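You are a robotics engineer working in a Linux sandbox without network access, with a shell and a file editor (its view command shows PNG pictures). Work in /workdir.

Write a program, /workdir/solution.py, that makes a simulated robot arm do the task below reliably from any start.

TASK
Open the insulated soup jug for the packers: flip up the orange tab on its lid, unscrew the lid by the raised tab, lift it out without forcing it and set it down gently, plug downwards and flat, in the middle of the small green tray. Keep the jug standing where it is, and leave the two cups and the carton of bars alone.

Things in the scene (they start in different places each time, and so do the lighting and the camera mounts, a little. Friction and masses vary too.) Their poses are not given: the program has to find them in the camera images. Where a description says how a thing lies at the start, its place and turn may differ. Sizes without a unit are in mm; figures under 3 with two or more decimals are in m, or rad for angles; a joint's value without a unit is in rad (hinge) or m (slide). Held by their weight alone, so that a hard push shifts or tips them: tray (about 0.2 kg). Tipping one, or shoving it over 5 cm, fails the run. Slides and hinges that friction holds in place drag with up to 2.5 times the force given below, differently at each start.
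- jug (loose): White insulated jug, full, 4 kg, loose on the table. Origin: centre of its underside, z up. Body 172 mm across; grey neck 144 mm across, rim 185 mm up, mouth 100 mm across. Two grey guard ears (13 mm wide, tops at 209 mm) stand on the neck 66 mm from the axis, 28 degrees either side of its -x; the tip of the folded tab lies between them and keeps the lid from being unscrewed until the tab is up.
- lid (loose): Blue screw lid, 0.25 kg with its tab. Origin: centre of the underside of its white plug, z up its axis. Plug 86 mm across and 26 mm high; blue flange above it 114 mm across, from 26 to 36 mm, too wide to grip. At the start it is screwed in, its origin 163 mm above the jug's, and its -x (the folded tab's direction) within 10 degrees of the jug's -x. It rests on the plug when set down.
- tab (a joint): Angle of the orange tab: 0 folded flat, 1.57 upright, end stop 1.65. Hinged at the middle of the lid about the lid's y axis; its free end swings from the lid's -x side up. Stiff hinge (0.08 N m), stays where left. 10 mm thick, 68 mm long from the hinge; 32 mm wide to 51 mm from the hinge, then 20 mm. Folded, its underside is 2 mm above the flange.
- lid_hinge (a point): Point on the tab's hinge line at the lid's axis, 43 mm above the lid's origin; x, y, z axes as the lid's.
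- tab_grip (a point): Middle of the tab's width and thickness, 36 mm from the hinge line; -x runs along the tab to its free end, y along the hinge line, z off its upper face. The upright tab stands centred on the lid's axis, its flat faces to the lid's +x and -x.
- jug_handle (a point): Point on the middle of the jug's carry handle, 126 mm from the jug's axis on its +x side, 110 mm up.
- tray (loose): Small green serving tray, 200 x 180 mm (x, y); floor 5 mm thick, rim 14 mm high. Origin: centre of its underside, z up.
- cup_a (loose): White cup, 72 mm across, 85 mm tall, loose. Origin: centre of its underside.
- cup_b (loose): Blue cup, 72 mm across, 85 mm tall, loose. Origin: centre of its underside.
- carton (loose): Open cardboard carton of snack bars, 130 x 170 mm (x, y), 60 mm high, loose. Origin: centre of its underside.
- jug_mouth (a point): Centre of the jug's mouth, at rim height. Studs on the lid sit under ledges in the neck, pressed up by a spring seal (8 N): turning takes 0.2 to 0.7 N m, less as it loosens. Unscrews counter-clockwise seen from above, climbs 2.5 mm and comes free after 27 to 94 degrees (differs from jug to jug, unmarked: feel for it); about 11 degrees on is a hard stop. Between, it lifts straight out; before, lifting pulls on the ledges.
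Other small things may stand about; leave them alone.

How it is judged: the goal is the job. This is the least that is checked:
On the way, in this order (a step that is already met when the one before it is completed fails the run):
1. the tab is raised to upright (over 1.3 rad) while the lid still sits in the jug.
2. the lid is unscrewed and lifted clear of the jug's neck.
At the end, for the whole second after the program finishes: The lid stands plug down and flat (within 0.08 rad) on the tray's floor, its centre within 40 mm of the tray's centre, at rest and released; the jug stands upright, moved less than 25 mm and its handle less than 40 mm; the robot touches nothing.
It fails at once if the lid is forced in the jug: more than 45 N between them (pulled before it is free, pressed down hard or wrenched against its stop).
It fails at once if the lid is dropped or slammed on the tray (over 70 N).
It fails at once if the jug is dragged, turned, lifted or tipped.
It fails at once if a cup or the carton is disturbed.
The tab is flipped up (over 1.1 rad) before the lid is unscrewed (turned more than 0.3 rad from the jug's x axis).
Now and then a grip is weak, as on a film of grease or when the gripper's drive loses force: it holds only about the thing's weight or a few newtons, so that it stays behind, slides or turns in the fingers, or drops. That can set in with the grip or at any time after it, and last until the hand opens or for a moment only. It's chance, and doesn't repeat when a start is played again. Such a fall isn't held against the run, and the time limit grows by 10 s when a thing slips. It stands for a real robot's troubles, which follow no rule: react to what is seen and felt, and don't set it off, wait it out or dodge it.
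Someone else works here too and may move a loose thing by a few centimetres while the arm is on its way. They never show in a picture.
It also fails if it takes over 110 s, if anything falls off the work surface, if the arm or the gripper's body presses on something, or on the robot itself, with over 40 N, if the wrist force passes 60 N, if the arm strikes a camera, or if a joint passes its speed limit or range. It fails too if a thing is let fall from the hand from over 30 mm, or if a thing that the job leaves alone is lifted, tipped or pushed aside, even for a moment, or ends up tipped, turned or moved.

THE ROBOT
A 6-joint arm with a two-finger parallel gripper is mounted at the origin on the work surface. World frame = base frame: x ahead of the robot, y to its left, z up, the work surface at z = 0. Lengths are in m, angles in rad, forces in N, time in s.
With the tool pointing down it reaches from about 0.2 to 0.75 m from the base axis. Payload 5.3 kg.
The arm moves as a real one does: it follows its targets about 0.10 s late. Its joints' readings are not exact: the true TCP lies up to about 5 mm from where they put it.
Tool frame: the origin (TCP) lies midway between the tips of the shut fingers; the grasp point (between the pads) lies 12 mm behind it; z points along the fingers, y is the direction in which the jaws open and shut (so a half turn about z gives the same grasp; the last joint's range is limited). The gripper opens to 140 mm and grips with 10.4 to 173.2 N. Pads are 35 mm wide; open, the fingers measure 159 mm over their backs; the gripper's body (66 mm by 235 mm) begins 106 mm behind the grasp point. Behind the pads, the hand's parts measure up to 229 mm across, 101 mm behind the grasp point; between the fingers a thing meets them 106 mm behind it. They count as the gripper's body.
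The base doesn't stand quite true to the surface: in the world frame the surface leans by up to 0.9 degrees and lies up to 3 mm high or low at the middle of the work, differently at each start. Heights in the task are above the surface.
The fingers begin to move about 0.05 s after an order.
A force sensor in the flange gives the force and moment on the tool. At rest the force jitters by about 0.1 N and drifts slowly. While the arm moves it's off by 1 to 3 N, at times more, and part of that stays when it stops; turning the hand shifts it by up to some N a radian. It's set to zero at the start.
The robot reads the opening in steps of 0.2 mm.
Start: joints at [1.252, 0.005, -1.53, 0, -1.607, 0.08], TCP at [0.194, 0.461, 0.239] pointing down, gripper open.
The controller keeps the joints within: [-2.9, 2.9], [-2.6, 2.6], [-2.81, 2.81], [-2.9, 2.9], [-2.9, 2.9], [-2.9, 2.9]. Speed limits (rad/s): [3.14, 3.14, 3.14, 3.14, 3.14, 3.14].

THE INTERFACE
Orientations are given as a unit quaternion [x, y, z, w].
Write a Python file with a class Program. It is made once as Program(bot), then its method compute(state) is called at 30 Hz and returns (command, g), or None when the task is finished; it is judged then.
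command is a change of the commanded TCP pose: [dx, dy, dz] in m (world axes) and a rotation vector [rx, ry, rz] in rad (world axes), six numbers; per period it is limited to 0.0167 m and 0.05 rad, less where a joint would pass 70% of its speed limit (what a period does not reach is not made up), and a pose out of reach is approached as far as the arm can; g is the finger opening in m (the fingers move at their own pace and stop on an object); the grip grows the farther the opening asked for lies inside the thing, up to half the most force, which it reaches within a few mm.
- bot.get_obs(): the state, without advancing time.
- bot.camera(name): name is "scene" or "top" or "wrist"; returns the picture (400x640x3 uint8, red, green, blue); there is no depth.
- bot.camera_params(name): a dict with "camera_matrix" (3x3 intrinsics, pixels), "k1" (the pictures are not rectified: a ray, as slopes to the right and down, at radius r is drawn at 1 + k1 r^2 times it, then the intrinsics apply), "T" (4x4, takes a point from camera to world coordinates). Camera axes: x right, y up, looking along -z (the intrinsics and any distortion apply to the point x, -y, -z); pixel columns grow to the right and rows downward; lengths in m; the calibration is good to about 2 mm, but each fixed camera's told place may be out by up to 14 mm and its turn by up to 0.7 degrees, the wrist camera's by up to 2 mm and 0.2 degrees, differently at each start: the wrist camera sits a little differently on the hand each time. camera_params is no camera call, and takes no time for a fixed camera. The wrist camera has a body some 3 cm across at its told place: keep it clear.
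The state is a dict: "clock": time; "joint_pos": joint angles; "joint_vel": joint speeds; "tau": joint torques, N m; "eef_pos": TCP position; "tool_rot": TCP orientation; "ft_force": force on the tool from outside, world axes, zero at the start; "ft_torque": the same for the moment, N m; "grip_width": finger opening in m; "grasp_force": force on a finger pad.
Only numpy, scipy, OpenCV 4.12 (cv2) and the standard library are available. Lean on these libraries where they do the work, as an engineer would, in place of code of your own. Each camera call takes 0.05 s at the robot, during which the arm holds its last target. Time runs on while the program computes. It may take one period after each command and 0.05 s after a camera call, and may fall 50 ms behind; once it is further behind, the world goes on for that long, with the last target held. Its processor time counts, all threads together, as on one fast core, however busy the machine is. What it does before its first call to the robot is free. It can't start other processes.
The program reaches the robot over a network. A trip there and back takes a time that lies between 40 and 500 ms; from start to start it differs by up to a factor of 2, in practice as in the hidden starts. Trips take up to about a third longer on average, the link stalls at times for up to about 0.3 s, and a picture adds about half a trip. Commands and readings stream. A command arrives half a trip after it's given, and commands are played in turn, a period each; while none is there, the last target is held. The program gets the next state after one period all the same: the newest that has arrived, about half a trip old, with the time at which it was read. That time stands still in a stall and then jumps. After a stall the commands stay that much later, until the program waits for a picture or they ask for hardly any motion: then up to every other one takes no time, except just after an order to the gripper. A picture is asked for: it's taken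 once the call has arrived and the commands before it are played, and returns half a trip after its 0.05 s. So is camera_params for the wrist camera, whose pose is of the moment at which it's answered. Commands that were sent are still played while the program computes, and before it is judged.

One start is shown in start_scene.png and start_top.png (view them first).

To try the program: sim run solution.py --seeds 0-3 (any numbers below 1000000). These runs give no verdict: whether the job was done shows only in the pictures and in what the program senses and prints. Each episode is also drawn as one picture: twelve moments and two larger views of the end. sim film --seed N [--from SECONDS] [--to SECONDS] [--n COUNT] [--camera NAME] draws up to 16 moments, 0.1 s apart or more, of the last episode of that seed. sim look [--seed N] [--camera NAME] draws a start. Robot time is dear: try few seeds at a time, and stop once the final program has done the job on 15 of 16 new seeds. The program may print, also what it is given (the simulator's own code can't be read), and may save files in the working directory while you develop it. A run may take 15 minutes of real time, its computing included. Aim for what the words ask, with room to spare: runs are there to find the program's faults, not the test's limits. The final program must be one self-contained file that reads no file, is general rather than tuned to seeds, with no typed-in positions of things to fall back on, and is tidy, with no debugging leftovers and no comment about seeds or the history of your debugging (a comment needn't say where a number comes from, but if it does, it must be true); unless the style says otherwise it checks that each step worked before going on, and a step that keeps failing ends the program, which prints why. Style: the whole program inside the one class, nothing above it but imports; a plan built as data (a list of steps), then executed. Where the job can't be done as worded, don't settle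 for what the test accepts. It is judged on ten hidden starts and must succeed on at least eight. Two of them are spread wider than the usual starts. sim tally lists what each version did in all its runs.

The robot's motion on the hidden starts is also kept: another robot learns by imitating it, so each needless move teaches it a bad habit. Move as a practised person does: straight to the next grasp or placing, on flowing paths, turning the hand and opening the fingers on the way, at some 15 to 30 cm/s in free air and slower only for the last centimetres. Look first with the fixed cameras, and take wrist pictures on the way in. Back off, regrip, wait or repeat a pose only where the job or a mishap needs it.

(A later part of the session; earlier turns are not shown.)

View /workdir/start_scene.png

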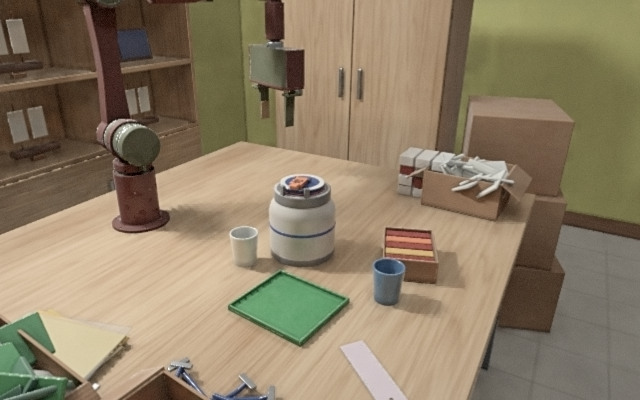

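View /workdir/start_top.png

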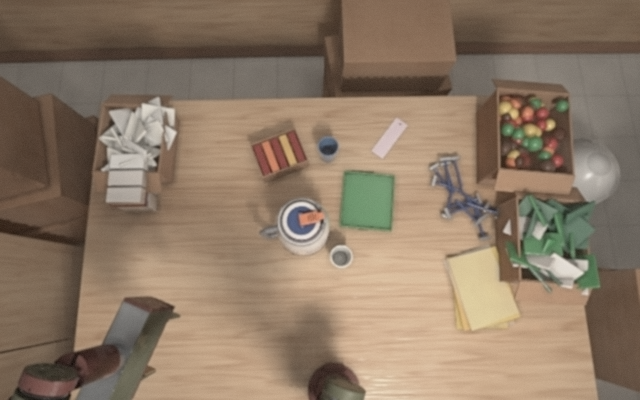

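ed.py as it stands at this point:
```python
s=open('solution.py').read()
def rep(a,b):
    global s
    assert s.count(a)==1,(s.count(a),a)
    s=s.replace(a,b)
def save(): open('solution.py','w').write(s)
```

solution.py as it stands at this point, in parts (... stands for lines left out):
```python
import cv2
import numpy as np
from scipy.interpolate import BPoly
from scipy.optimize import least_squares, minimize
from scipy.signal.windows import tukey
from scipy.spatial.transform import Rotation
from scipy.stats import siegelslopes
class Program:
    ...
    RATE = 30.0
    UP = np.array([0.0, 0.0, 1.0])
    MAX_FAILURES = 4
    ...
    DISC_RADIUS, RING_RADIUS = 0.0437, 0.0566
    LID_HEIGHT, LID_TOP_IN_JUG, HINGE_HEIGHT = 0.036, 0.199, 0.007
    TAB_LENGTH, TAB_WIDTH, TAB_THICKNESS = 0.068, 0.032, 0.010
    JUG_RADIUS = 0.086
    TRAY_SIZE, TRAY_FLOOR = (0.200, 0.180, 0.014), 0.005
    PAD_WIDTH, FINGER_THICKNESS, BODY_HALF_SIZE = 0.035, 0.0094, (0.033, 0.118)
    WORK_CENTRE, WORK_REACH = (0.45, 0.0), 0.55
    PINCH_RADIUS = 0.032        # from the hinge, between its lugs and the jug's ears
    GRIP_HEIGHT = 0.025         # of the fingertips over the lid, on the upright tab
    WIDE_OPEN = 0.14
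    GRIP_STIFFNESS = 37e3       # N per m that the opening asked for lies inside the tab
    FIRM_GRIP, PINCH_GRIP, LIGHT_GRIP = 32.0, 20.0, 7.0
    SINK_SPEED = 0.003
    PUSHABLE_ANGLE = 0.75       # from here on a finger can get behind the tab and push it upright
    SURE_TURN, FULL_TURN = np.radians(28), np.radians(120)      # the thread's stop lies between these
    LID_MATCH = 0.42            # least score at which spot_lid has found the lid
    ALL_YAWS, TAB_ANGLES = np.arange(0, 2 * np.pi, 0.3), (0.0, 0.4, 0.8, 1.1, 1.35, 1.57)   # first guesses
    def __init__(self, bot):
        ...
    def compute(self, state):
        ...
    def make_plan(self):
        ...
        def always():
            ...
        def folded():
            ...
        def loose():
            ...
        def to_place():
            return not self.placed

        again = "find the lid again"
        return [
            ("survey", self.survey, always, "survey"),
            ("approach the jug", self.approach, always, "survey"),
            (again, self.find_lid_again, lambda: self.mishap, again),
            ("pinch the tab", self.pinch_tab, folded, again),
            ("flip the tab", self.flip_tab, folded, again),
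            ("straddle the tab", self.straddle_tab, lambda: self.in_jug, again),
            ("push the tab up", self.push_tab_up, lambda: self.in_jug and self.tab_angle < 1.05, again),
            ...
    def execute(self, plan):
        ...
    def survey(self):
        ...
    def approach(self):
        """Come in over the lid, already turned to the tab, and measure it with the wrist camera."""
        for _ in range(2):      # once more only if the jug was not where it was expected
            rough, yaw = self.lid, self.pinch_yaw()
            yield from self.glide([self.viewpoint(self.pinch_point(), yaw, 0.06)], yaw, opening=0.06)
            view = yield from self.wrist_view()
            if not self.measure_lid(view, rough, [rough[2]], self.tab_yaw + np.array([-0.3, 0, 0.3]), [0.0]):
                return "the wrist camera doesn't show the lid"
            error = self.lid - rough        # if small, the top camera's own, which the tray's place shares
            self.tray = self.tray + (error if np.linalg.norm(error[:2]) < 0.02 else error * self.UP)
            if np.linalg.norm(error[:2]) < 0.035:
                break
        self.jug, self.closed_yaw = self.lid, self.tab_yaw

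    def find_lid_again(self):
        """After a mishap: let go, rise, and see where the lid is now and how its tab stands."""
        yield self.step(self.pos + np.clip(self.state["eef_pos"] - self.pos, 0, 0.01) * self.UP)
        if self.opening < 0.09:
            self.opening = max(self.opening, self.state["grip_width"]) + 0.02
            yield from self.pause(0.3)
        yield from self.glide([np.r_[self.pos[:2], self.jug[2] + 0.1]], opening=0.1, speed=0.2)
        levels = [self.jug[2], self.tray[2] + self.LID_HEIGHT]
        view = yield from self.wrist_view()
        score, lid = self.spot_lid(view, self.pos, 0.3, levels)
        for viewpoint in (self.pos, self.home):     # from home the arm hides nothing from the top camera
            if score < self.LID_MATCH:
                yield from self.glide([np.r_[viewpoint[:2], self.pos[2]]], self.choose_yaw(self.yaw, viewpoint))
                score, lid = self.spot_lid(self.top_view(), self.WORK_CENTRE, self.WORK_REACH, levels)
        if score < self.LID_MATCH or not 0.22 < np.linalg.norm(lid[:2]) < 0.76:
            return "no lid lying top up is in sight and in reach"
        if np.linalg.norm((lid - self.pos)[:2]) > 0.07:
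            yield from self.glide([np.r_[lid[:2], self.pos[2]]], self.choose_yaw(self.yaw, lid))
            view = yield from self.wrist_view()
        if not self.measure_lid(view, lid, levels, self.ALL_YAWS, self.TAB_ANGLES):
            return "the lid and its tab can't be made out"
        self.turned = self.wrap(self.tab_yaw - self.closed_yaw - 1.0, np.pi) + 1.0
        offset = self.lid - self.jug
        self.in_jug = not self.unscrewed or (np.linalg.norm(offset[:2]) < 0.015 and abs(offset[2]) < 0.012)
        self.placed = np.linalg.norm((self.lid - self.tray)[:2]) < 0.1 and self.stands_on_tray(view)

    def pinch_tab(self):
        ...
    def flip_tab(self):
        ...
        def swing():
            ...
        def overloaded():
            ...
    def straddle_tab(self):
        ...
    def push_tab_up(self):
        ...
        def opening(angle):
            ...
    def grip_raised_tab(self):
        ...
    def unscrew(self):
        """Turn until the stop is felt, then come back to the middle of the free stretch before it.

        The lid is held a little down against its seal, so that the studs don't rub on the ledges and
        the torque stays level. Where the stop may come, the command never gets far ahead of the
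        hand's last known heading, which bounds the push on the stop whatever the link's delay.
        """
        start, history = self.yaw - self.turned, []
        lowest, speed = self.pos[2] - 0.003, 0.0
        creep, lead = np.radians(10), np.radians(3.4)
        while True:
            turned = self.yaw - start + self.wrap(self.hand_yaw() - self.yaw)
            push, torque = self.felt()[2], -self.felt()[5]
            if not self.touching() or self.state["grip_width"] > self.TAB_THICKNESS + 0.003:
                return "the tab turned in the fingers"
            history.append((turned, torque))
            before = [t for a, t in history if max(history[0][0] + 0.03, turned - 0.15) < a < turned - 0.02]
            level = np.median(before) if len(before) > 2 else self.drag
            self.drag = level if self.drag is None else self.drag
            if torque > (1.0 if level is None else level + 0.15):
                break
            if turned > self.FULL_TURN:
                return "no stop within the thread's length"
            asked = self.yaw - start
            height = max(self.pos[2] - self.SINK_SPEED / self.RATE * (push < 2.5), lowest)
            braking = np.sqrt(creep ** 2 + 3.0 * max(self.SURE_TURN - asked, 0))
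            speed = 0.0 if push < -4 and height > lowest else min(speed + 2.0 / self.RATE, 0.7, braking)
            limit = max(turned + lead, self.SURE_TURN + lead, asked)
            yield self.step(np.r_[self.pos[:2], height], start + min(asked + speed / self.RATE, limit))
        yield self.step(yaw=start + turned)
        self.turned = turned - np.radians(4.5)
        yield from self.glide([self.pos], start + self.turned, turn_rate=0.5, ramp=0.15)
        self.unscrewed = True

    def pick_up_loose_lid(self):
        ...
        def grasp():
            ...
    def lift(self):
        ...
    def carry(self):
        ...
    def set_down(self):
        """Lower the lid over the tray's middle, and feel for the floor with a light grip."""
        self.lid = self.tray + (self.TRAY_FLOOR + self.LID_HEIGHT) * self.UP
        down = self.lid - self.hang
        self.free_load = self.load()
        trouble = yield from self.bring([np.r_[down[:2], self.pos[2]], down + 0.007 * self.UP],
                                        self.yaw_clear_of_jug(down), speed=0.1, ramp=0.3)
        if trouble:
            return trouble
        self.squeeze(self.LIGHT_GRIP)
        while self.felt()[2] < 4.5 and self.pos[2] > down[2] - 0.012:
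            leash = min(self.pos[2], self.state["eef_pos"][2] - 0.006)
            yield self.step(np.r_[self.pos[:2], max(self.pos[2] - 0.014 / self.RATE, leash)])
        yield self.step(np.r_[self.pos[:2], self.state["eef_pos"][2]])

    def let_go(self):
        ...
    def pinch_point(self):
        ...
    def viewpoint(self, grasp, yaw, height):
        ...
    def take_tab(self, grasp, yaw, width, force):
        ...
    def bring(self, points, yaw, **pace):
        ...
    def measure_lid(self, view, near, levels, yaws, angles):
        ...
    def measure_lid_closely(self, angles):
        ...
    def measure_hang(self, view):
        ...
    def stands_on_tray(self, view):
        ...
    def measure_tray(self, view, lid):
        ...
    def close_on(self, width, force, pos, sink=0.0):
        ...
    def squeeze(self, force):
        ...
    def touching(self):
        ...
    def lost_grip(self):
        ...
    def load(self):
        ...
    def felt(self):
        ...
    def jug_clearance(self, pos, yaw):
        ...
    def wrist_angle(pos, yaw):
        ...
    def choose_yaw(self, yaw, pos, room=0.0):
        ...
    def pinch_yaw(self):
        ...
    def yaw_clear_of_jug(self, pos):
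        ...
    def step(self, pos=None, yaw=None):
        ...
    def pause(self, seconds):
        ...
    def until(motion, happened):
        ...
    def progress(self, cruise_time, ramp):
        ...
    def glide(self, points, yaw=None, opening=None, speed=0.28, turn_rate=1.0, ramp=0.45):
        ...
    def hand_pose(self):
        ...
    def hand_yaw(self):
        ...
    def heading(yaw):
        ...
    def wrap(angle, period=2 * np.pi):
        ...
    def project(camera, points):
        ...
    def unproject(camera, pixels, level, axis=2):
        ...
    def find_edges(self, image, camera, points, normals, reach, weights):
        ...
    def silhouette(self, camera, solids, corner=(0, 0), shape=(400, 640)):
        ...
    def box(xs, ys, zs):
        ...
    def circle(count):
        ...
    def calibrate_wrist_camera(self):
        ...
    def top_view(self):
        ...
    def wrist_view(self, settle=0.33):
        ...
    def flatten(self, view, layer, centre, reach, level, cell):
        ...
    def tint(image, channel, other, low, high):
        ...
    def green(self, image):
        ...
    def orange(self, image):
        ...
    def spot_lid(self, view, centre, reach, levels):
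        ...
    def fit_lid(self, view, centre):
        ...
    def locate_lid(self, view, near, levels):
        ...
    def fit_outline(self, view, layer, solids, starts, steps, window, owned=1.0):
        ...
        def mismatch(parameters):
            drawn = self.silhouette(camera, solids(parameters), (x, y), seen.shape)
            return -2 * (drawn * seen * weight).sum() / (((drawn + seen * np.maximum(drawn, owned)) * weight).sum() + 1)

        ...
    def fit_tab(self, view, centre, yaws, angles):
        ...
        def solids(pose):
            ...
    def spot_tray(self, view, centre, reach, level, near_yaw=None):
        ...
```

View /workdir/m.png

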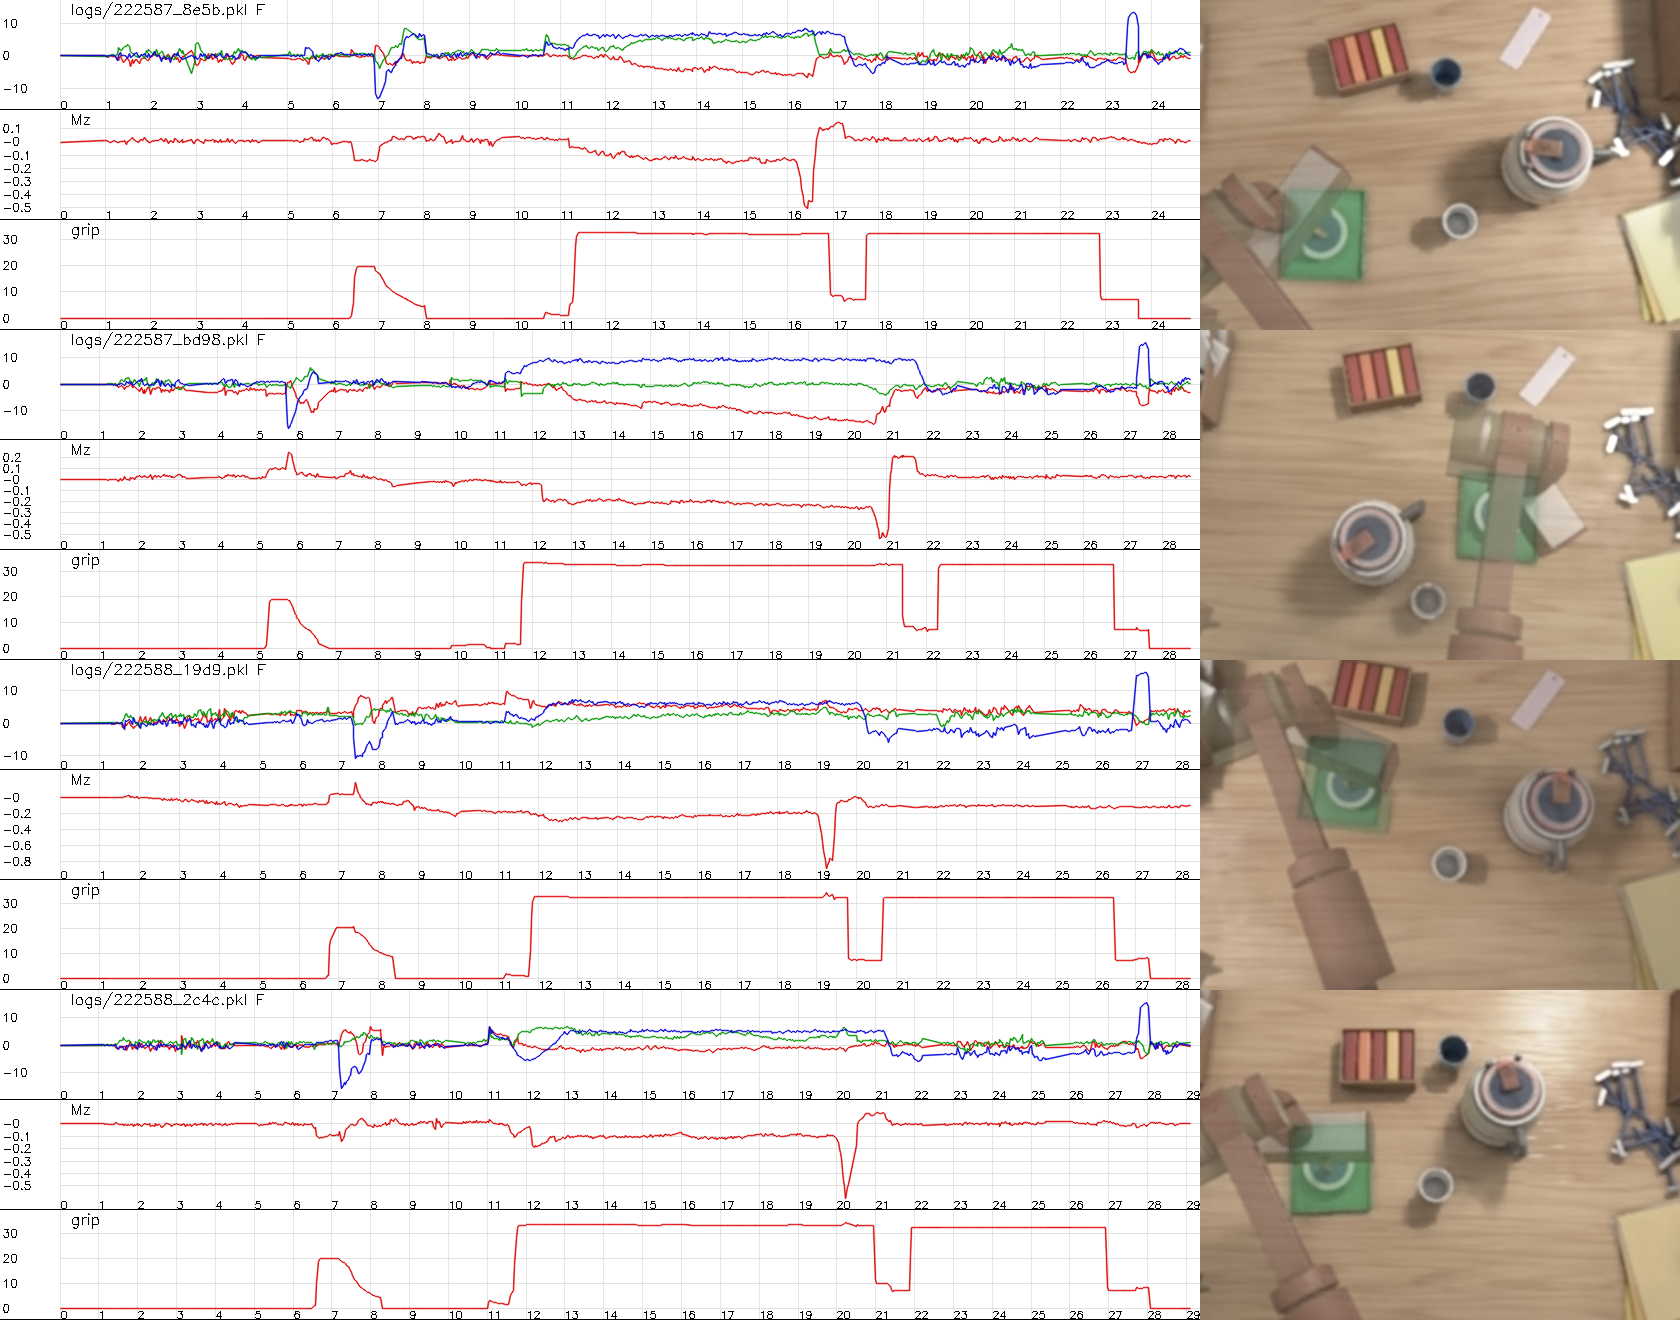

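```bash
cd /workdir; cat > an2.py <<'E'
import pickle,glob,os,numpy as np
from scipy.spatial.transform import Rotation as R
np.set_printoptions(precision=1,suppress=True)
for f in sorted(glob.glob('logs/*'),key=os.path.getmtime)[4:]:
    log,pics,wc=pickle.load(open(f,'rb'));g=lambda k:np.array([l[0][k] for l in log])
    m=(g('grasp_force')>25)&(g('grip_width')<.012)&(g('eef_pos')[:,2]>.2);out=''
    if m.any():
        Y=np.unwrap(np.arctan2(*R.from_quat(g('tool_rot')).as_matrix()[:,[1,0],0].T));T=-g('ft_torque')[:,2]
        k=np.argmax(np.where(m,T,-9));i0=k
        while m[i0-1]:i0-=1
        y,t=Y[i0:k+1],T[i0:k+1];ex=[]
        for i in range(len(y)):
            b=t[:i][(y[:i]>max(y[0]+.03,y[i]-.15))&(y[:i]<y[i]-.02)];ex.append(t[i]-np.median(b) if len(b)>2 else 0)
        ex=np.array(ex);j=np.argmax(ex>.15);pre=ex[y<y[j]-.03]
        out='pre-stop excess %.3f peak %.2f overshoot %.1f deg'%(pre.max() if len(pre) else 0,ex.max(),np.degrees(Y[k-3:k+12].max()-y[j]))
    print(f,wc['T'][:3,3]*1e3-[87.04,11.67,-207.7],out)
E
python3 an2.py; sim tally | tail -30
```

```text
logs/221004880.pkl [ 2.3 -1.  -0.3] pre-stop excess 0.041 peak 0.70 overshoot 2.2 deg
logs/221005112.pkl [ 1.7 -0.3 -1. ] pre-stop excess 0.024 peak 0.41 overshoot 2.2 deg
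logs/221004874.pkl [ 0.4 -0.8 -2.7] pre-stop excess 0.023 peak 0.57 overshoot 2.4 deg
logs/221004827.pkl [ 1.6 -0.3 -3.4] pre-stop excess 0.019 peak 0.51 overshoot 2.2 deg
logs/221589549.pkl [ 0.2 -0.7 -1.8] pre-stop excess 0.060 peak 0.75 overshoot 2.2 deg
logs/221590521.pkl [ 1.2 -0.6 -3.8] pre-stop excess 0.017 peak 0.53 overshoot 2.1 deg
logs/221589473.pkl [ 2.2 -0.7 -3.8] pre-stop excess 0.041 peak 0.64 overshoot 2.1 deg
logs/221589886.pkl [ 1.9 -0.6 -2.5] 
logs/221652336.pkl [ 0.9  0.4 -2.4] pre-stop excess 0.027 peak 0.83 overshoot 2.1 deg
logs/221661338.pkl [ 2.6 -1.7 -1.9] pre-stop excess 0.027 peak 0.62 overshoot 2.3 deg
logs/221933762.pkl [ 2.6 -1.7 -1.9] pre-stop excess 0.027 peak 0.74 overshoot 2.5 deg
logs/221933352.pkl [ 1.9 -0.6 -2.5] pre-stop excess 0.058 peak 0.52 overshoot 2.6 deg
logs/222031_f75b.pkl [ 1.6 -1.2 -0.8] 
logs/222030_82f3.pkl [ 1.9  0.2 -1.1] pre-stop excess 0.012 peak 0.62 overshoot 2.2 deg
logs/222032_f507.pkl [ 2.5  0.4 -1.5] pre-stop excess 0.018 peak 0.45 overshoot 2.1 deg
logs/222393_9bcd.pkl [ 1.6 -1.2 -0.8] pre-stop excess 0.027 peak 0.47 overshoot 2.1 deg
logs/222393_d2ff.pkl [ 3.4 -1.3 -2.1] pre-stop excess 0.015 peak 0.40 overshoot 2.3 deg
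logs/222393_857a.pkl [ 3.   1.  -2.5] pre-stop excess 0.025 peak 0.52 overshoot 2.2 deg
logs/222587_8e5b.pkl [ 1.3 -0.  -0.4] pre-stop excess 0.037 peak 0.36 overshoot 2.2 deg
logs/222587_bd98.pkl [1.5 1.7 0.4] pre-stop excess 0.038 peak 0.28 overshoot 2.2 deg
logs/222588_19d9.pkl [ 1.8 -1.6 -1. ] pre-stop excess 0.021 peak 0.68 overshoot 2.5 deg
logs/222588_2c4c.pkl [ 2.6 -0.8 -1.5] pre-stop excess 0.042 peak 0.50 overshoot 2.1 deg
versions 1-1: 1 runs
version 2, probe.py: 1 runs, on seeds 0; peak wrist force 2 N, highest fall 0 mm, largest shift of a thing to be left alone 0 mm
version 3, exp.py: 1 runs, on seeds 1; peak wrist force 39 N, highest fall 0 mm, largest shift of a thing to be left alone 3 mm
version 4, dev.py: 1 runs, on seeds 2; peak wrist force 10 N, highest fall 0 mm, largest shift of a thing to be left alone 15 mm
version 5, dev.py: 1 runs, on seeds 2; peak wrist force 40 N, highest fall 0 mm, largest shift of a thing to be left alone 27 mm
version 6, dev.py: 1 runs, on seeds 3; peak wrist force 4 N, highest fall 0 mm, largest shift of a thing to be left alone 0 mm
version 7, dev.py: 1 runs, on seeds 3; peak wrist force 21 N, highest fall 0 mm, largest shift of a thing to be left alone 4 mm
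version 8, dev.py: 4 runs, on seeds 3-6; peak wrist force 15 N, highest fall 0 mm, largest shift of a thing to be left alone 1 mm
version 9, dev.py: 6 runs, on seeds 107,113,117,131,147,158; peak wrist force 22 N, highest fall 0 mm, largest shift of a thing to be left alone 32 mm
version 10, dev.py: 3 runs, on seeds 107,147,158; peak wrist force 16 N, highest fall 0 mm, largest shift of a thing to be left alone 2 mm
version 11, dev.py: 3 runs, on seeds 7-9; peak wrist force 14 N, highest fall 160 mm, largest shift of a thing to be left alone 0 mm
version 12, dev.py: 3 runs, on seeds 9-11; peak wrist force 16 N, highest fall 106 mm, largest shift of a thing to be left alone 1 mm
version 13, dev.py: 4 runs, on seeds 12-15; peak wrist force 16 N, highest fall 0 mm, largest shift of a thing to be left alone 2 mm
The program as it stands hasn't run.
```

```bash
cd /workdir; python3 - <<'E'
from ed import *
rep("level + 0.15","level + 0.13")
rep("np.linalg.norm(error[:2]) < 0.02 else error * self.UP","np.linalg.norm(error[:2]) < 0.03 else error * self.UP")
rep('''            ("push the tab up", self.push_tab_up, lambda: self.in_jug and self.tab_angle < 1.05, again),''','''            ("push the tab up", self.push_tab_up, lambda: self.in_jug and self.tab_angle < 1.0, again),''')
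rep("        creep, lead = np.radians(10), np.radians(3.4)\n","        creep, lead, deadline = np.radians(10), np.radians(3.4), self.state[\"clock\"] + 30\n")
rep("if turned > self.FULL_TURN:","if turned > self.FULL_TURN or self.state[\"clock\"] > deadline:")
rep('''        while self.felt()[2] < 4.5 and self.pos[2] > down[2] - 0.012:
''','''        for _ in range(round(4 * self.RATE)):
            if self.felt()[2] > 4.5 or self.pos[2] < down[2] - 0.012:
                break
''')
rep("for viewpoint in (self.pos, self.home): ","for place in (self.pos, self.home): ")
rep("[np.r_[viewpoint[:2], self.pos[2]]], self.choose_yaw(self.yaw, viewpoint))","[np.r_[place[:2], self.pos[2]]], self.choose_yaw(self.yaw, place))")
rep("        self.turned = self.wrap(self.tab_yaw - self.closed_yaw - 1.0, np.pi) + 1.0\n","        half = self.FULL_TURN / 2       # an upright tab looks the same after a half turn\n        self.turned = half + self.wrap(self.tab_yaw - self.closed_yaw - half, np.pi)\n")
rep("            return -2 * (drawn * seen * weight).sum() / (((drawn + seen * np.maximum(drawn, owned)) * weight).sum() + 1)\n","            total = ((drawn + seen * np.maximum(drawn, owned)) * weight).sum()\n            return -2 * (drawn * seen * weight).sum() / (total + 1)\n")
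save()
E
sed -n 278,515p solution.py; sim run solution.py --seeds 2000-2007
```

```text
        """Lift straight up; out of the jug at first with a grip so light that it slides rather than forces."""
        start = self.pos
        self.hang = self.lid - start
        on_tray = np.linalg.norm((self.lid - self.tray)[:2]) < 0.07
        top = self.lid[2] + 0.03 if on_tray else self.jug[2] + 0.072
        if self.in_jug:
            self.squeeze(self.LIGHT_GRIP)
            yield from self.pause(0.1)
            while self.state["eef_pos"][2] < start[2] + 0.007 and self.pos[2] < start[2] + 0.025:
                if self.felt()[2] < -7.5:
                    self.unscrewed = False
                    return "the lid still hangs under the ledges"
                yield self.step(self.pos + 0.02 / self.RATE * self.UP)
            self.squeeze(self.FIRM_GRIP)
        rise = self.glide([np.r_[start[:2], top - self.hang[2]]], speed=0.2, ramp=0.3)
        caught = yield from self.until(rise, lambda: self.felt()[2] < -15)
        if not caught:
            view = yield from self.wrist_view(settle=0.17)
            slid = self.measure_hang(view)
            if self.lost_grip() or (slid == np.inf and not self.touching()):
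                return "the lid stayed behind"
            if slid < 0.012:
                return None
        self.squeeze(self.LIGHT_GRIP)
        yield from self.glide([start], speed=0.08)
        return "the lid " + ("caught on something" if caught else "slid in the fingers") + " and was put back"

    def carry(self):
        """Bring the lid over jug and cups to just above the tray, and measure the tray from there."""
        look = self.tray + (0.035 + self.LID_HEIGHT) * self.UP - self.hang
        over = np.r_[look[:2], max(self.pos[2], look[2])]
        trouble = yield from self.bring([over, over, look], self.yaw_clear_of_jug(look - 0.03 * self.UP))
        if trouble:
            return trouble
        view = yield from self.wrist_view()
        if self.lost_grip() or (self.measure_hang(view) == np.inf and not self.touching()):
            return "the lid fell from the fingers"
        self.measure_tray(view, self.state["eef_pos"] + self.hang)

    def set_down(self):
        """Lower the lid over the tray's middle, and feel for the floor with a light grip."""
        self.lid = self.tray + (self.TRAY_FLOOR + self.LID_HEIGHT) * self.UP
        down = self.lid - self.hang
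        self.free_load = self.load()
        trouble = yield from self.bring([np.r_[down[:2], self.pos[2]], down + 0.007 * self.UP],
                                        self.yaw_clear_of_jug(down), speed=0.1, ramp=0.3)
        if trouble:
            return trouble
        self.squeeze(self.LIGHT_GRIP)
        for _ in range(round(4 * self.RATE)):
            if self.felt()[2] > 4.5 or self.pos[2] < down[2] - 0.012:
                break
            leash = min(self.pos[2], self.state["eef_pos"][2] - 0.006)
            yield self.step(np.r_[self.pos[:2], max(self.pos[2] - 0.014 / self.RATE, leash)])
        yield self.step(np.r_[self.pos[:2], self.state["eef_pos"][2]])

    def let_go(self):
        """Open, rise clear of the tab, and see that the lid stands in the middle of the tray."""
        self.opening += 0.03
        yield from self.pause(0.2)
        yield from self.glide([np.r_[self.pos[:2], self.lid[2] + 0.11]], opening=0.08, speed=0.2, ramp=0.35)
        view = yield from self.wrist_view()
        lid = self.locate_lid(view, self.lid, [self.lid[2]])
        if lid is None:
            return "the lid isn't standing where it was put"
        self.lid = lid
        if not self.stands_on_tray(view):
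            return "the lid isn't in the middle of the tray's floor"

    # ---------------------------------------------------------------- parts of steps

    def pinch_point(self):
        return (self.lid + self.PINCH_RADIUS * np.cos(self.tab_angle) * self.heading(self.tab_yaw)
                + max(0.046 * np.sin(self.tab_angle) - 0.002, 0.0025) * self.UP)

    def viewpoint(self, grasp, yaw, height):
        """Above the grasp, or above the lid's middle if the hand would hide the lid from its camera."""
        hidden = (grasp - self.lid) @ self.heading(yaw) > 0
        return np.r_[(self.lid if hidden else grasp)[:2], grasp[2] + height]

    def take_tab(self, grasp, yaw, width, force):
        """Come down to the place grasp() gives and close on the tab; after a mishap, look on the way."""
        to_hand = yaw - self.tab_yaw
        if self.mishap:
            above = self.viewpoint(grasp(), yaw, 0.06)
            over = np.r_[above[:2], self.pos[2]]
            yield from self.glide([over, over, above], yaw, opening=0.06, speed=0.22)
            if not (yield from self.measure_lid_closely([self.tab_angle])):
                return "the lid is no longer under the hand"
        self.free_load = self.load()
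        descent = self.glide([grasp() + 0.045 * self.UP, grasp()], yaw + self.wrap(self.tab_yaw + to_hand - yaw),
                             opening=0.046 if self.in_jug else 0.06, speed=0.15)
        if (yield from self.until(descent, lambda: self.felt()[2] > 9)):
            return "the fingers ran into something"
        return (yield from self.close_on(width, force, self.pos))

    def bring(self, points, yaw, **pace):
        """Glide with the lid in hand; the reason if it is lost or meets something."""
        self.hang = Rotation.from_euler("z", yaw - self.yaw).apply(self.hang)
        if (yield from self.until(self.glide(points, yaw, **pace), lambda: self.lost_grip() or self.felt()[2] > 12)):
            return "the lid fell from the fingers" if self.lost_grip() else "the lid met something"

    def measure_lid(self, view, near, levels, yaws, angles):
        """Update lid and tab from a wrist view; whether both were made out."""
        lid = self.locate_lid(view, near, levels)
        if lid is None:
            return False
        yaw, angle, overlap = self.fit_tab(view, lid, yaws, angles)
        if overlap < 0.55:
            return False
        self.lid, self.tab_yaw, self.tab_angle = lid, yaw, angle
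        return True

    def measure_lid_closely(self, angles):
        """Refine lid and tab from just above; whether they were seen near where they were expected."""
        expected = self.lid
        view = yield from self.wrist_view()
        return (self.measure_lid(view, expected, [expected[2]], [self.tab_yaw], angles)
                and np.linalg.norm(self.lid - expected) < 0.02)

    def measure_hang(self, view):
        """Update where the lid hangs from the hand; how far it has slid, infinite if it isn't seen."""
        tcp = self.state["eef_pos"]
        for drop in (0.0, 0.015, 0.03, 0.045):
            guess = tcp + self.hang - drop * self.UP
            lid = self.fit_lid(view, guess)
            if lid is not None and np.linalg.norm(lid - guess) < 0.015:
                slid, self.hang = np.linalg.norm(lid - tcp - self.hang), lid - tcp
                return slid
        return np.inf

    def stands_on_tray(self, view):
        seen = self.measure_tray(view, self.lid)
        error = self.lid - self.tray - (self.TRAY_FLOOR + self.LID_HEIGHT) * self.UP
        return seen and np.linalg.norm(error[:2]) < 0.02 and abs(error[2]) < 0.012

    def measure_tray(self, view, lid):
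        """Update the tray from a wrist view in which the lid and the jug may hide part of it."""
        image, camera, clear = view
        circle = self.circle(24)
        jug, lid_radius = self.JUG_RADIUS * circle + self.jug, self.RING_RADIUS + 0.003
        solids = [np.r_[lid + lid_radius * circle, lid + lid_radius * circle - 0.03 * self.UP],
                  np.r_[jug, jug - self.LID_TOP_IN_JUG * self.UP]]
        solids = [solid for solid in solids if np.linalg.norm((solid.mean(0) - lid)[:2]) < 0.35]
        view = image, camera, clear * (1 - self.silhouette(camera, solids))
        score, tray, yaw = self.spot_tray(view, self.tray, 0.22, self.tray[2], self.tray_yaw)
        length, width, height = self.TRAY_SIZE
        block = self.box((-length / 2, length / 2), (-width / 2, width / 2), (0, height))
        pose, overlap = self.fit_outline(
            view, self.green(image), lambda p: [p[:3] + Rotation.from_euler("z", p[3]).apply(block)],
            [(*tray, yaw)], (0.004, 0.004, 0.005, 0.05), tray + self.box((-0.14, 0.14), (-0.14, 0.14), [0]))
        if score < 0.1 or overlap < 0.8:
            return False
        pose[2] = np.clip(pose[2], self.tray[2] - 0.01, self.tray[2] + 0.01)
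        self.tray, self.tray_yaw = pose[:3], pose[3]
        return True

    def close_on(self, width, force, pos, sink=0.0):
        """Close quickly, then slowly onto the tab; the reason if that gives no proper grip.

        Meanwhile the hand shifts to pos, and may keep sinking so that it can't come to pull on the lid.
        """
        start, begin, self.gripped_width = self.pos, self.opening, width
        closing = round(self.RATE * (0.35 + 6 * (begin - width)))
        for period in range(1, closing + round(0.9 * self.RATE)):
            left = max(1 - period / closing, 0) ** 2.5
            self.squeeze(force)
            self.opening += left * (begin - self.opening)
            sunk = sink * min(period / self.RATE, closing / self.RATE + 0.4)
            yield self.step(pos + left * (start - pos) - sunk * self.UP)
            if left == 0 and self.state["grasp_force"] > 0.55 * force and self.state["grip_width"] < width + 0.0008:
                break
        if self.state["grasp_force"] < 5 or abs(self.state["grip_width"] - width) > 0.002:
            return "the fingers have no grip on the tab"

    def squeeze(self, force):
        self.opening = self.gripped_width - force / self.GRIP_STIFFNESS

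    def touching(self):
        return self.state["grasp_force"] > 1.0

    def lost_grip(self):
        """Whether firmly closed fingers have nothing between them any more."""
        return not self.touching() and self.state["grip_width"] < self.gripped_width - 0.0005

    def load(self):
        return np.r_[self.state["ft_force"], self.state["ft_torque"]]

    def felt(self):
        return self.load() - self.free_load

    def jug_clearance(self, pos, yaw):
        """Gap between the jug and the gripper's body, were the hand at this pose."""
        if pos[2] + 0.1 > self.jug[2] + 0.02:
            return np.inf
        local = Rotation.from_euler("z", -yaw).apply(self.jug - pos)[:2]
        return np.linalg.norm(np.maximum(np.abs(local) - self.BODY_HALF_SIZE, 0)) - self.JUG_RADIUS

    @staticmethod
    def wrist_angle(pos, yaw):
        """Roughly the last joint's angle for a hand pose."""
        return np.arctan2(pos[1], pos[0]) + 0.08 - yaw

    def choose_yaw(self, yaw, pos, room=0.0):
        """Of the half turns of yaw, the nearest that leaves the last joint room to turn on counter-clockwise."""
        options = self.yaw + self.wrap(yaw - self.yaw, np.pi) + np.pi * np.arange(-2, 3)
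        return min(options, key=lambda option: (not room - 2.7 < self.wrist_angle(pos, option) < 2.7,
                                                abs(option - self.yaw)))

    def pinch_yaw(self):
        """Heading for the tab's edges from which a quarter turn one way or the other can start the thread."""
        return self.choose_yaw(self.tab_yaw, self.lid, room=self.FULL_TURN - np.pi / 2)

    def yaw_clear_of_jug(self, pos):
        """The heading nearest the present one at which the hand fits at pos."""
        options = [yaw for yaw in self.yaw + 0.1 * np.arange(-20, 21) if abs(self.wrist_angle(pos, yaw)) < 2.6]
        return min(options, key=lambda yaw: (-min(self.jug_clearance(pos, yaw), 0.045), abs(yaw - self.yaw)))

    # ---------------------------------------------------------------- motion

    def step(self, pos=None, yaw=None):
        """One period's command: go to this position and heading, tool pointing down."""
        pos = self.pos if pos is None else pos
        yaw = self.yaw if yaw is None else yaw
        command = np.r_[pos - self.pos, 0.0, 0.0, yaw - self.yaw]
        self.pos, self.yaw = np.array(pos, float), yaw
        return command, self.opening

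    def pause(self, seconds):
        for _ in range(round(seconds * self.RATE)):
            yield self.step()

    @staticmethod
    def until(motion, happened):
        """Play a motion until something happens; whether it did."""
        for command in motion:
            yield command
            if happened():
seed 2000: ran (30.74 s, 0.97 s of it while the program computed)
  peaks (forces smoothed over 0.04 s; joint_speed as a share of its limit): {'wrist_N': 14.75, 'joint_speed': 0.43}; upsets: ['tray was moved 18 mm at 24.2 s']
  printed:
    The lid stands on the tray.
seed 2001: ran (30.58 s, 1.08 s of it while the program computed)
  peaks (forces smoothed over 0.04 s; joint_speed as a share of its limit): {'wrist_N': 16.93, 'joint_speed': 0.43}
  printed:
    The lid stands on the tray.
seed 2002: ran (27.02 s, 1.0 s of it while the program computed)
  peaks (forces smoothed over 0.04 s; joint_speed as a share of its limit): {'wrist_N': 15.12, 'joint_speed': 0.43}
  printed:
    The lid stands on the tray.
seed 2003: ran (25.78 s, 1.14 s of it while the program computed)
  peaks (forces smoothed over 0.04 s; joint_speed as a share of its limit): {'wrist_N': 14.74, 'joint_speed': 0.43}
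  printed:
    The lid stands on the tray.
seed 2004: ran (26.79 s, 0.78 s of it while the program computed)
  peaks (forces smoothed over 0.04 s; joint_speed as a share of its limit): {'wrist_N': 14.92, 'joint_speed': 0.43}; upsets: ['tray was moved 35 mm at 2.5 s']
  printed:
    The lid stands on the tray.
seed 2005: ran (27.9 s, 0.84 s of it while the program computed)
  peaks (forces smoothed over 0.04 s; joint_speed as a share of its limit): {'wrist_N': 15.62, 'joint_speed': 0.43}; upsets: ['tray was moved 27 mm at 21.7 s']
  printed:
    The lid stands on the tray.
seed 2006: ran (29.09 s, 1.08 s of it while the program computed)
  peaks (forces smoothed over 0.04 s; joint_speed as a share of its limit): {'wrist_N': 15.43, 'joint_speed': 0.43}; upsets: ['tray was moved 24 mm at 22.9 s']
  printed:
    The lid stands on the tray.
seed 2007: ran (31.08 s, 0.9 s of it while the program computed)
  peaks (forces smoothed over 0.04 s; joint_speed as a share of its limit): {'wrist_N': 16.61, 'joint_speed': 0.43}; upsets: ['tray was moved 34 mm at 24.5 s']
  printed:
    The lid stands on the tray.
seed 2000 drawn, picture: /workdir/pics/film_38_2000.png
seed 2001 drawn, picture: /workdir/pics/film_38_2001.png
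seed 2002 drawn, picture: /workdir/pics/film_38_2002.png
seed 2003 drawn, picture: /workdir/pics/film_38_2003.png
seed 2004 drawn, picture: /workdir/pics/film_38_2004.png
seed 2005 drawn, picture: /workdir/pics/film_38_2005.png
seed 2006 drawn, picture: /workdir/pics/film_38_2006.png
seed 2007 drawn, picture: /workdir/pics/film_38_2007.png
8 run
```

```bash
cd /workdir; sim run solution.py --seeds 2008-2015 | grep -v -e drawn -e printed; sim tally | tail -3; python3 -c "
import cv2,glob,numpy as np
I=[cv2.resize(cv2.imread(sorted(glob.glob('pics/film_*_%d.png'%s))[-1])[675:],None,fx=.53,fy=.53,interpolation=cv2.INTER_AREA) for s in range(2000,2016)]
I+=[I[0]*0]*2
cv2.imwrite('m.png',np.vstack([np.hstack(I[i:i+3]) for i in range(0,18,3)]))"
```

View /workdir/m.png

View /workdir/pics/film_38_2004.png

```text
seed 2008: ran (31.12 s, 1.49 s of it while the program computed)
  peaks (forces smoothed over 0.04 s; joint_speed as a share of its limit): {'wrist_N': 15.61, 'joint_speed': 0.43}
    The lid stands on the tray.
seed 2009: ran (29.47 s, 1.61 s of it while the program computed)
  peaks (forces smoothed over 0.04 s; joint_speed as a share of its limit): {'wrist_N': 14.19, 'joint_speed': 0.43}; upsets: ['tray was moved 31 mm at 23.2 s']
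    The lid stands on the tray.
seed 2010: ran (28.85 s, 0.84 s of it while the program computed)
  peaks (forces smoothed over 0.04 s; joint_speed as a share of its limit): {'wrist_N': 15.63, 'joint_speed': 0.43}
    The lid stands on the tray.
seed 2011: ran (27.16 s, 0.86 s of it while the program computed)
  peaks (forces smoothed over 0.04 s; joint_speed as a share of its limit): {'wrist_N': 15.12, 'joint_speed': 0.43}; upsets: ['tray was moved 30 mm at 21.0 s']
    The lid stands on the tray.
seed 2012: ran (25.75 s, 1.02 s of it while the program computed)
  peaks (forces smoothed over 0.04 s; joint_speed as a share of its limit): {'wrist_N': 13.07, 'joint_speed': 0.43}
    The lid stands on the tray.
seed 2013: ran (29.46 s, 0.9 s of it while the program computed)
  peaks (forces smoothed over 0.04 s; joint_speed as a share of its limit): {'wrist_N': 13.55, 'joint_speed': 0.43}; upsets: ['tray was moved 24 mm at 22.7 s']
    The lid stands on the tray.
seed 2014: ran (26.46 s, 1.14 s of it while the program computed)
  peaks (forces smoothed over 0.04 s; joint_speed as a share of its limit): {'wrist_N': 16.57, 'joint_speed': 0.43}; upsets: ['tray was moved 28 mm at 19.8 s']
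    The lid stands on the tray.
seed 2015: ran (28.19 s, 1.05 s of it while the program computed)
  peaks (forces smoothed over 0.04 s; joint_speed as a share of its limit): {'wrist_N': 14.59, 'joint_speed': 0.43}; upsets: ['tray was moved 31 mm at 21.8 s']
    The lid stands on the tray.
8 run
version 12, dev.py: 3 runs, on seeds 9-11; peak wrist force 16 N, highest fall 106 mm, largest shift of a thing to be left alone 1 mm
version 13, dev.py: 4 runs, on seeds 12-15; peak wrist force 16 N, highest fall 0 mm, largest shift of a thing to be left alone 2 mm
version 14, solution.py as it stands: 16 runs, on seeds 2000-2015; peak wrist force 17 N, highest fall 0 mm, largest shift of a thing to be left alone 1 mm
```

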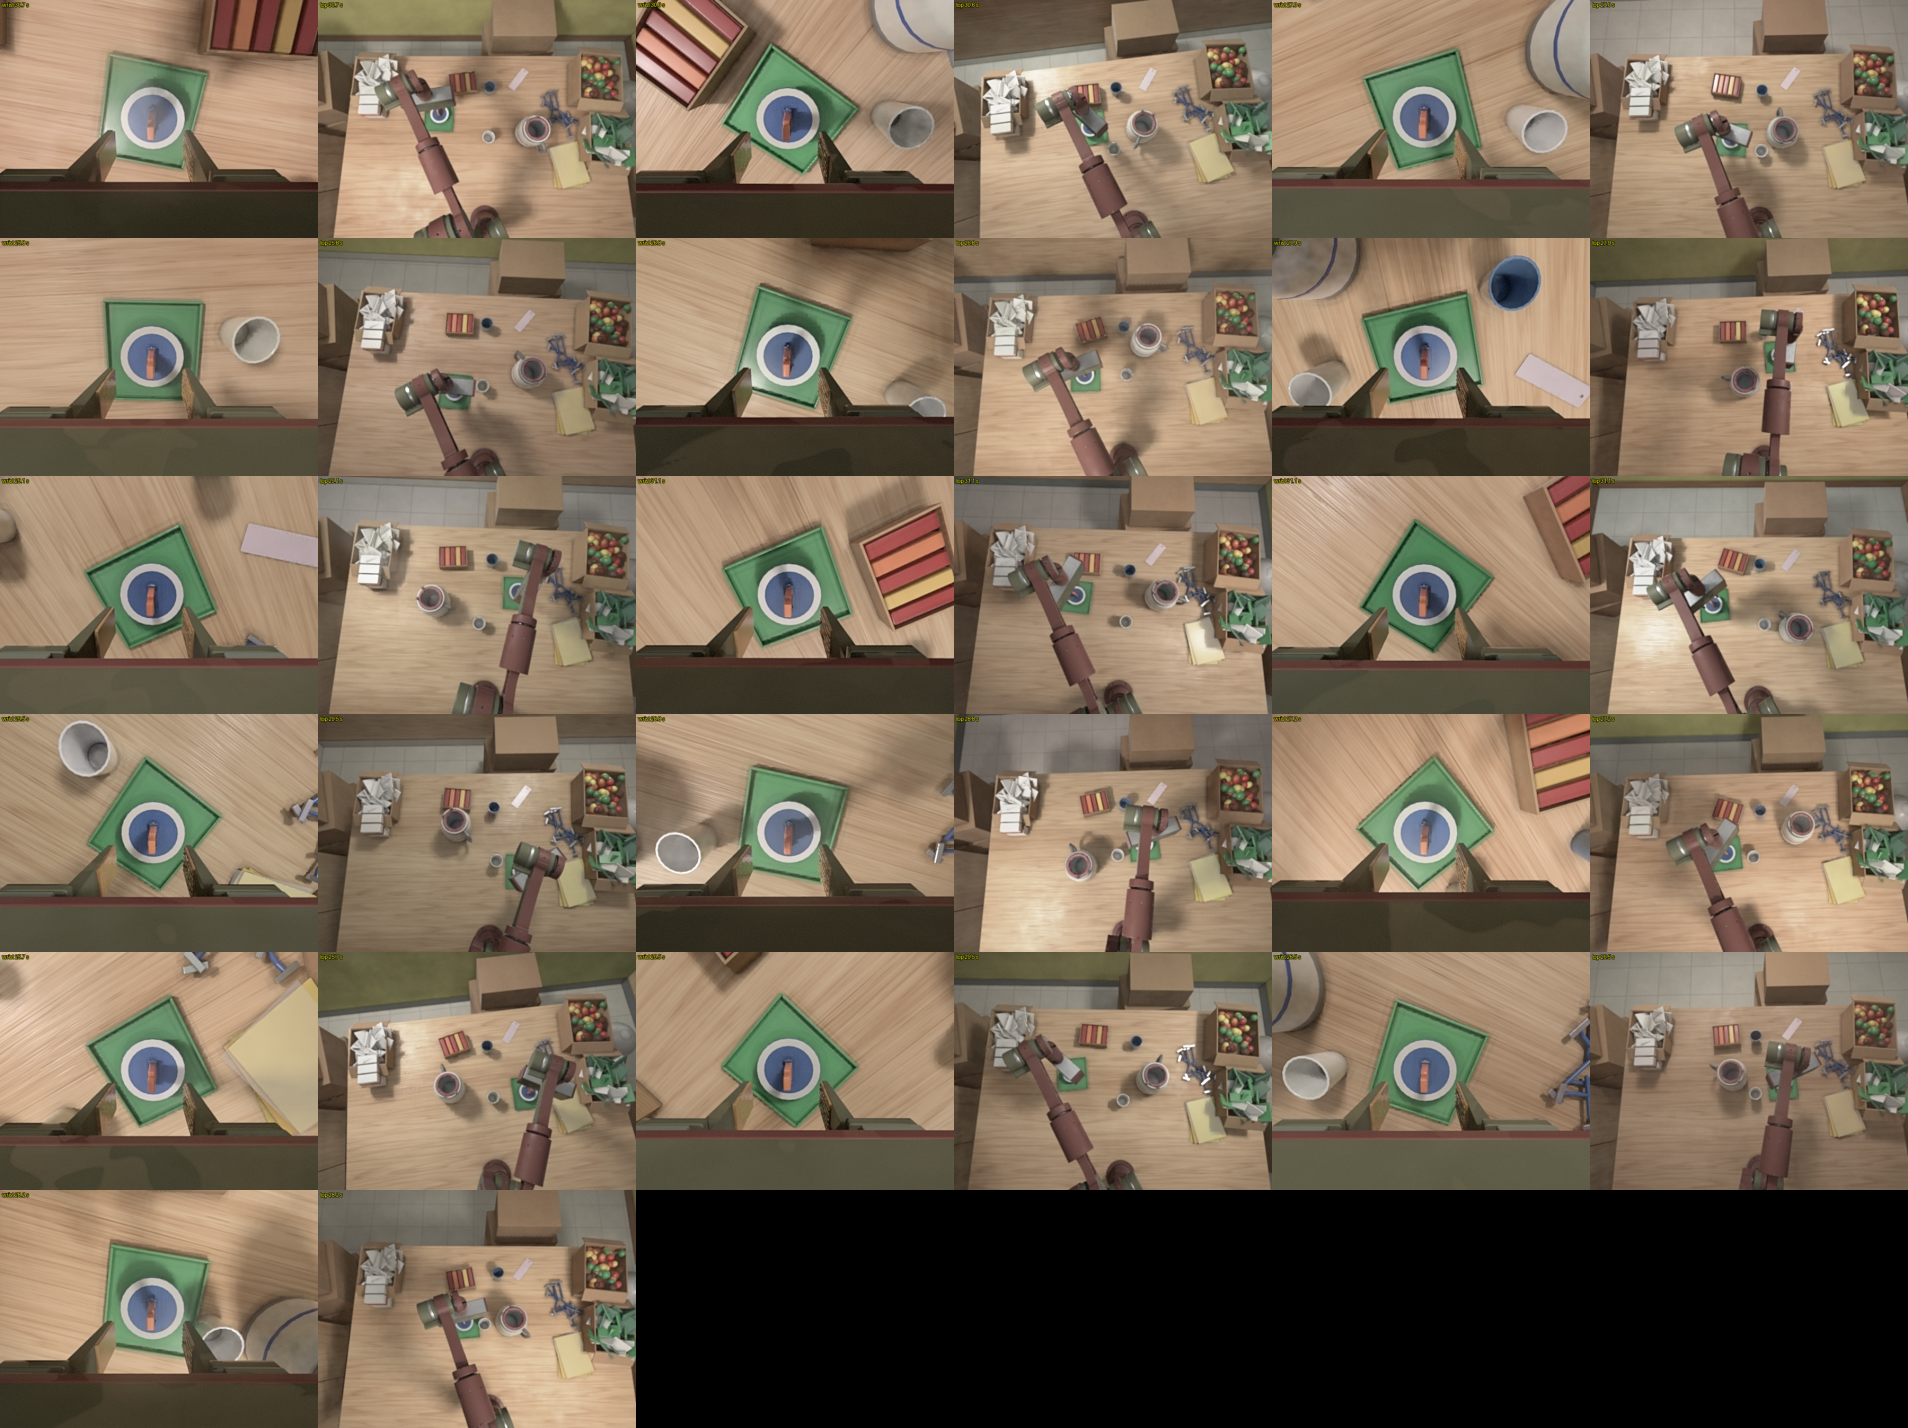

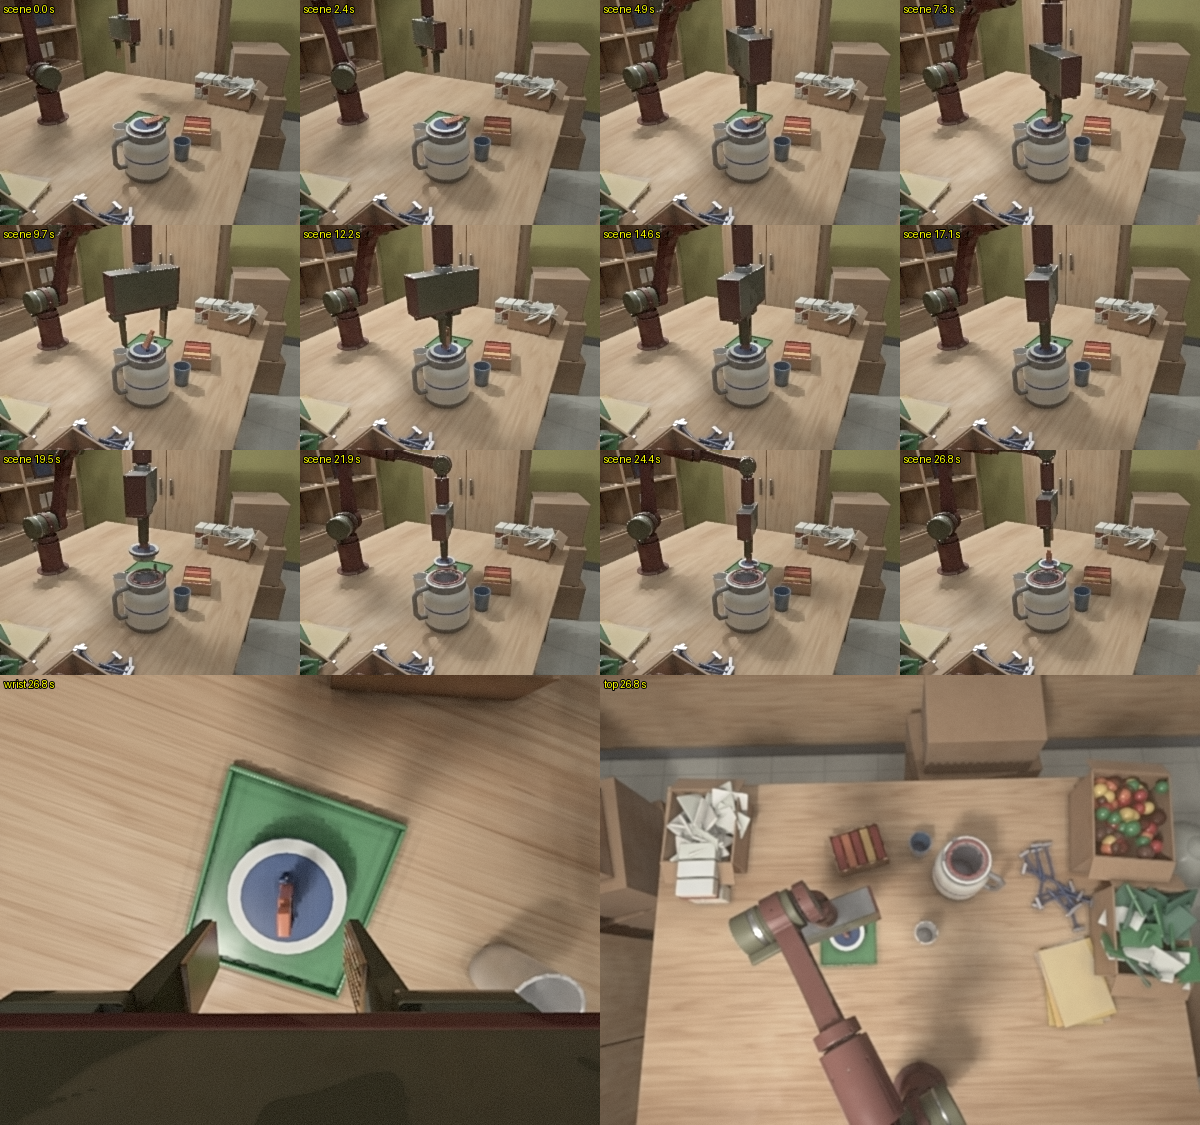

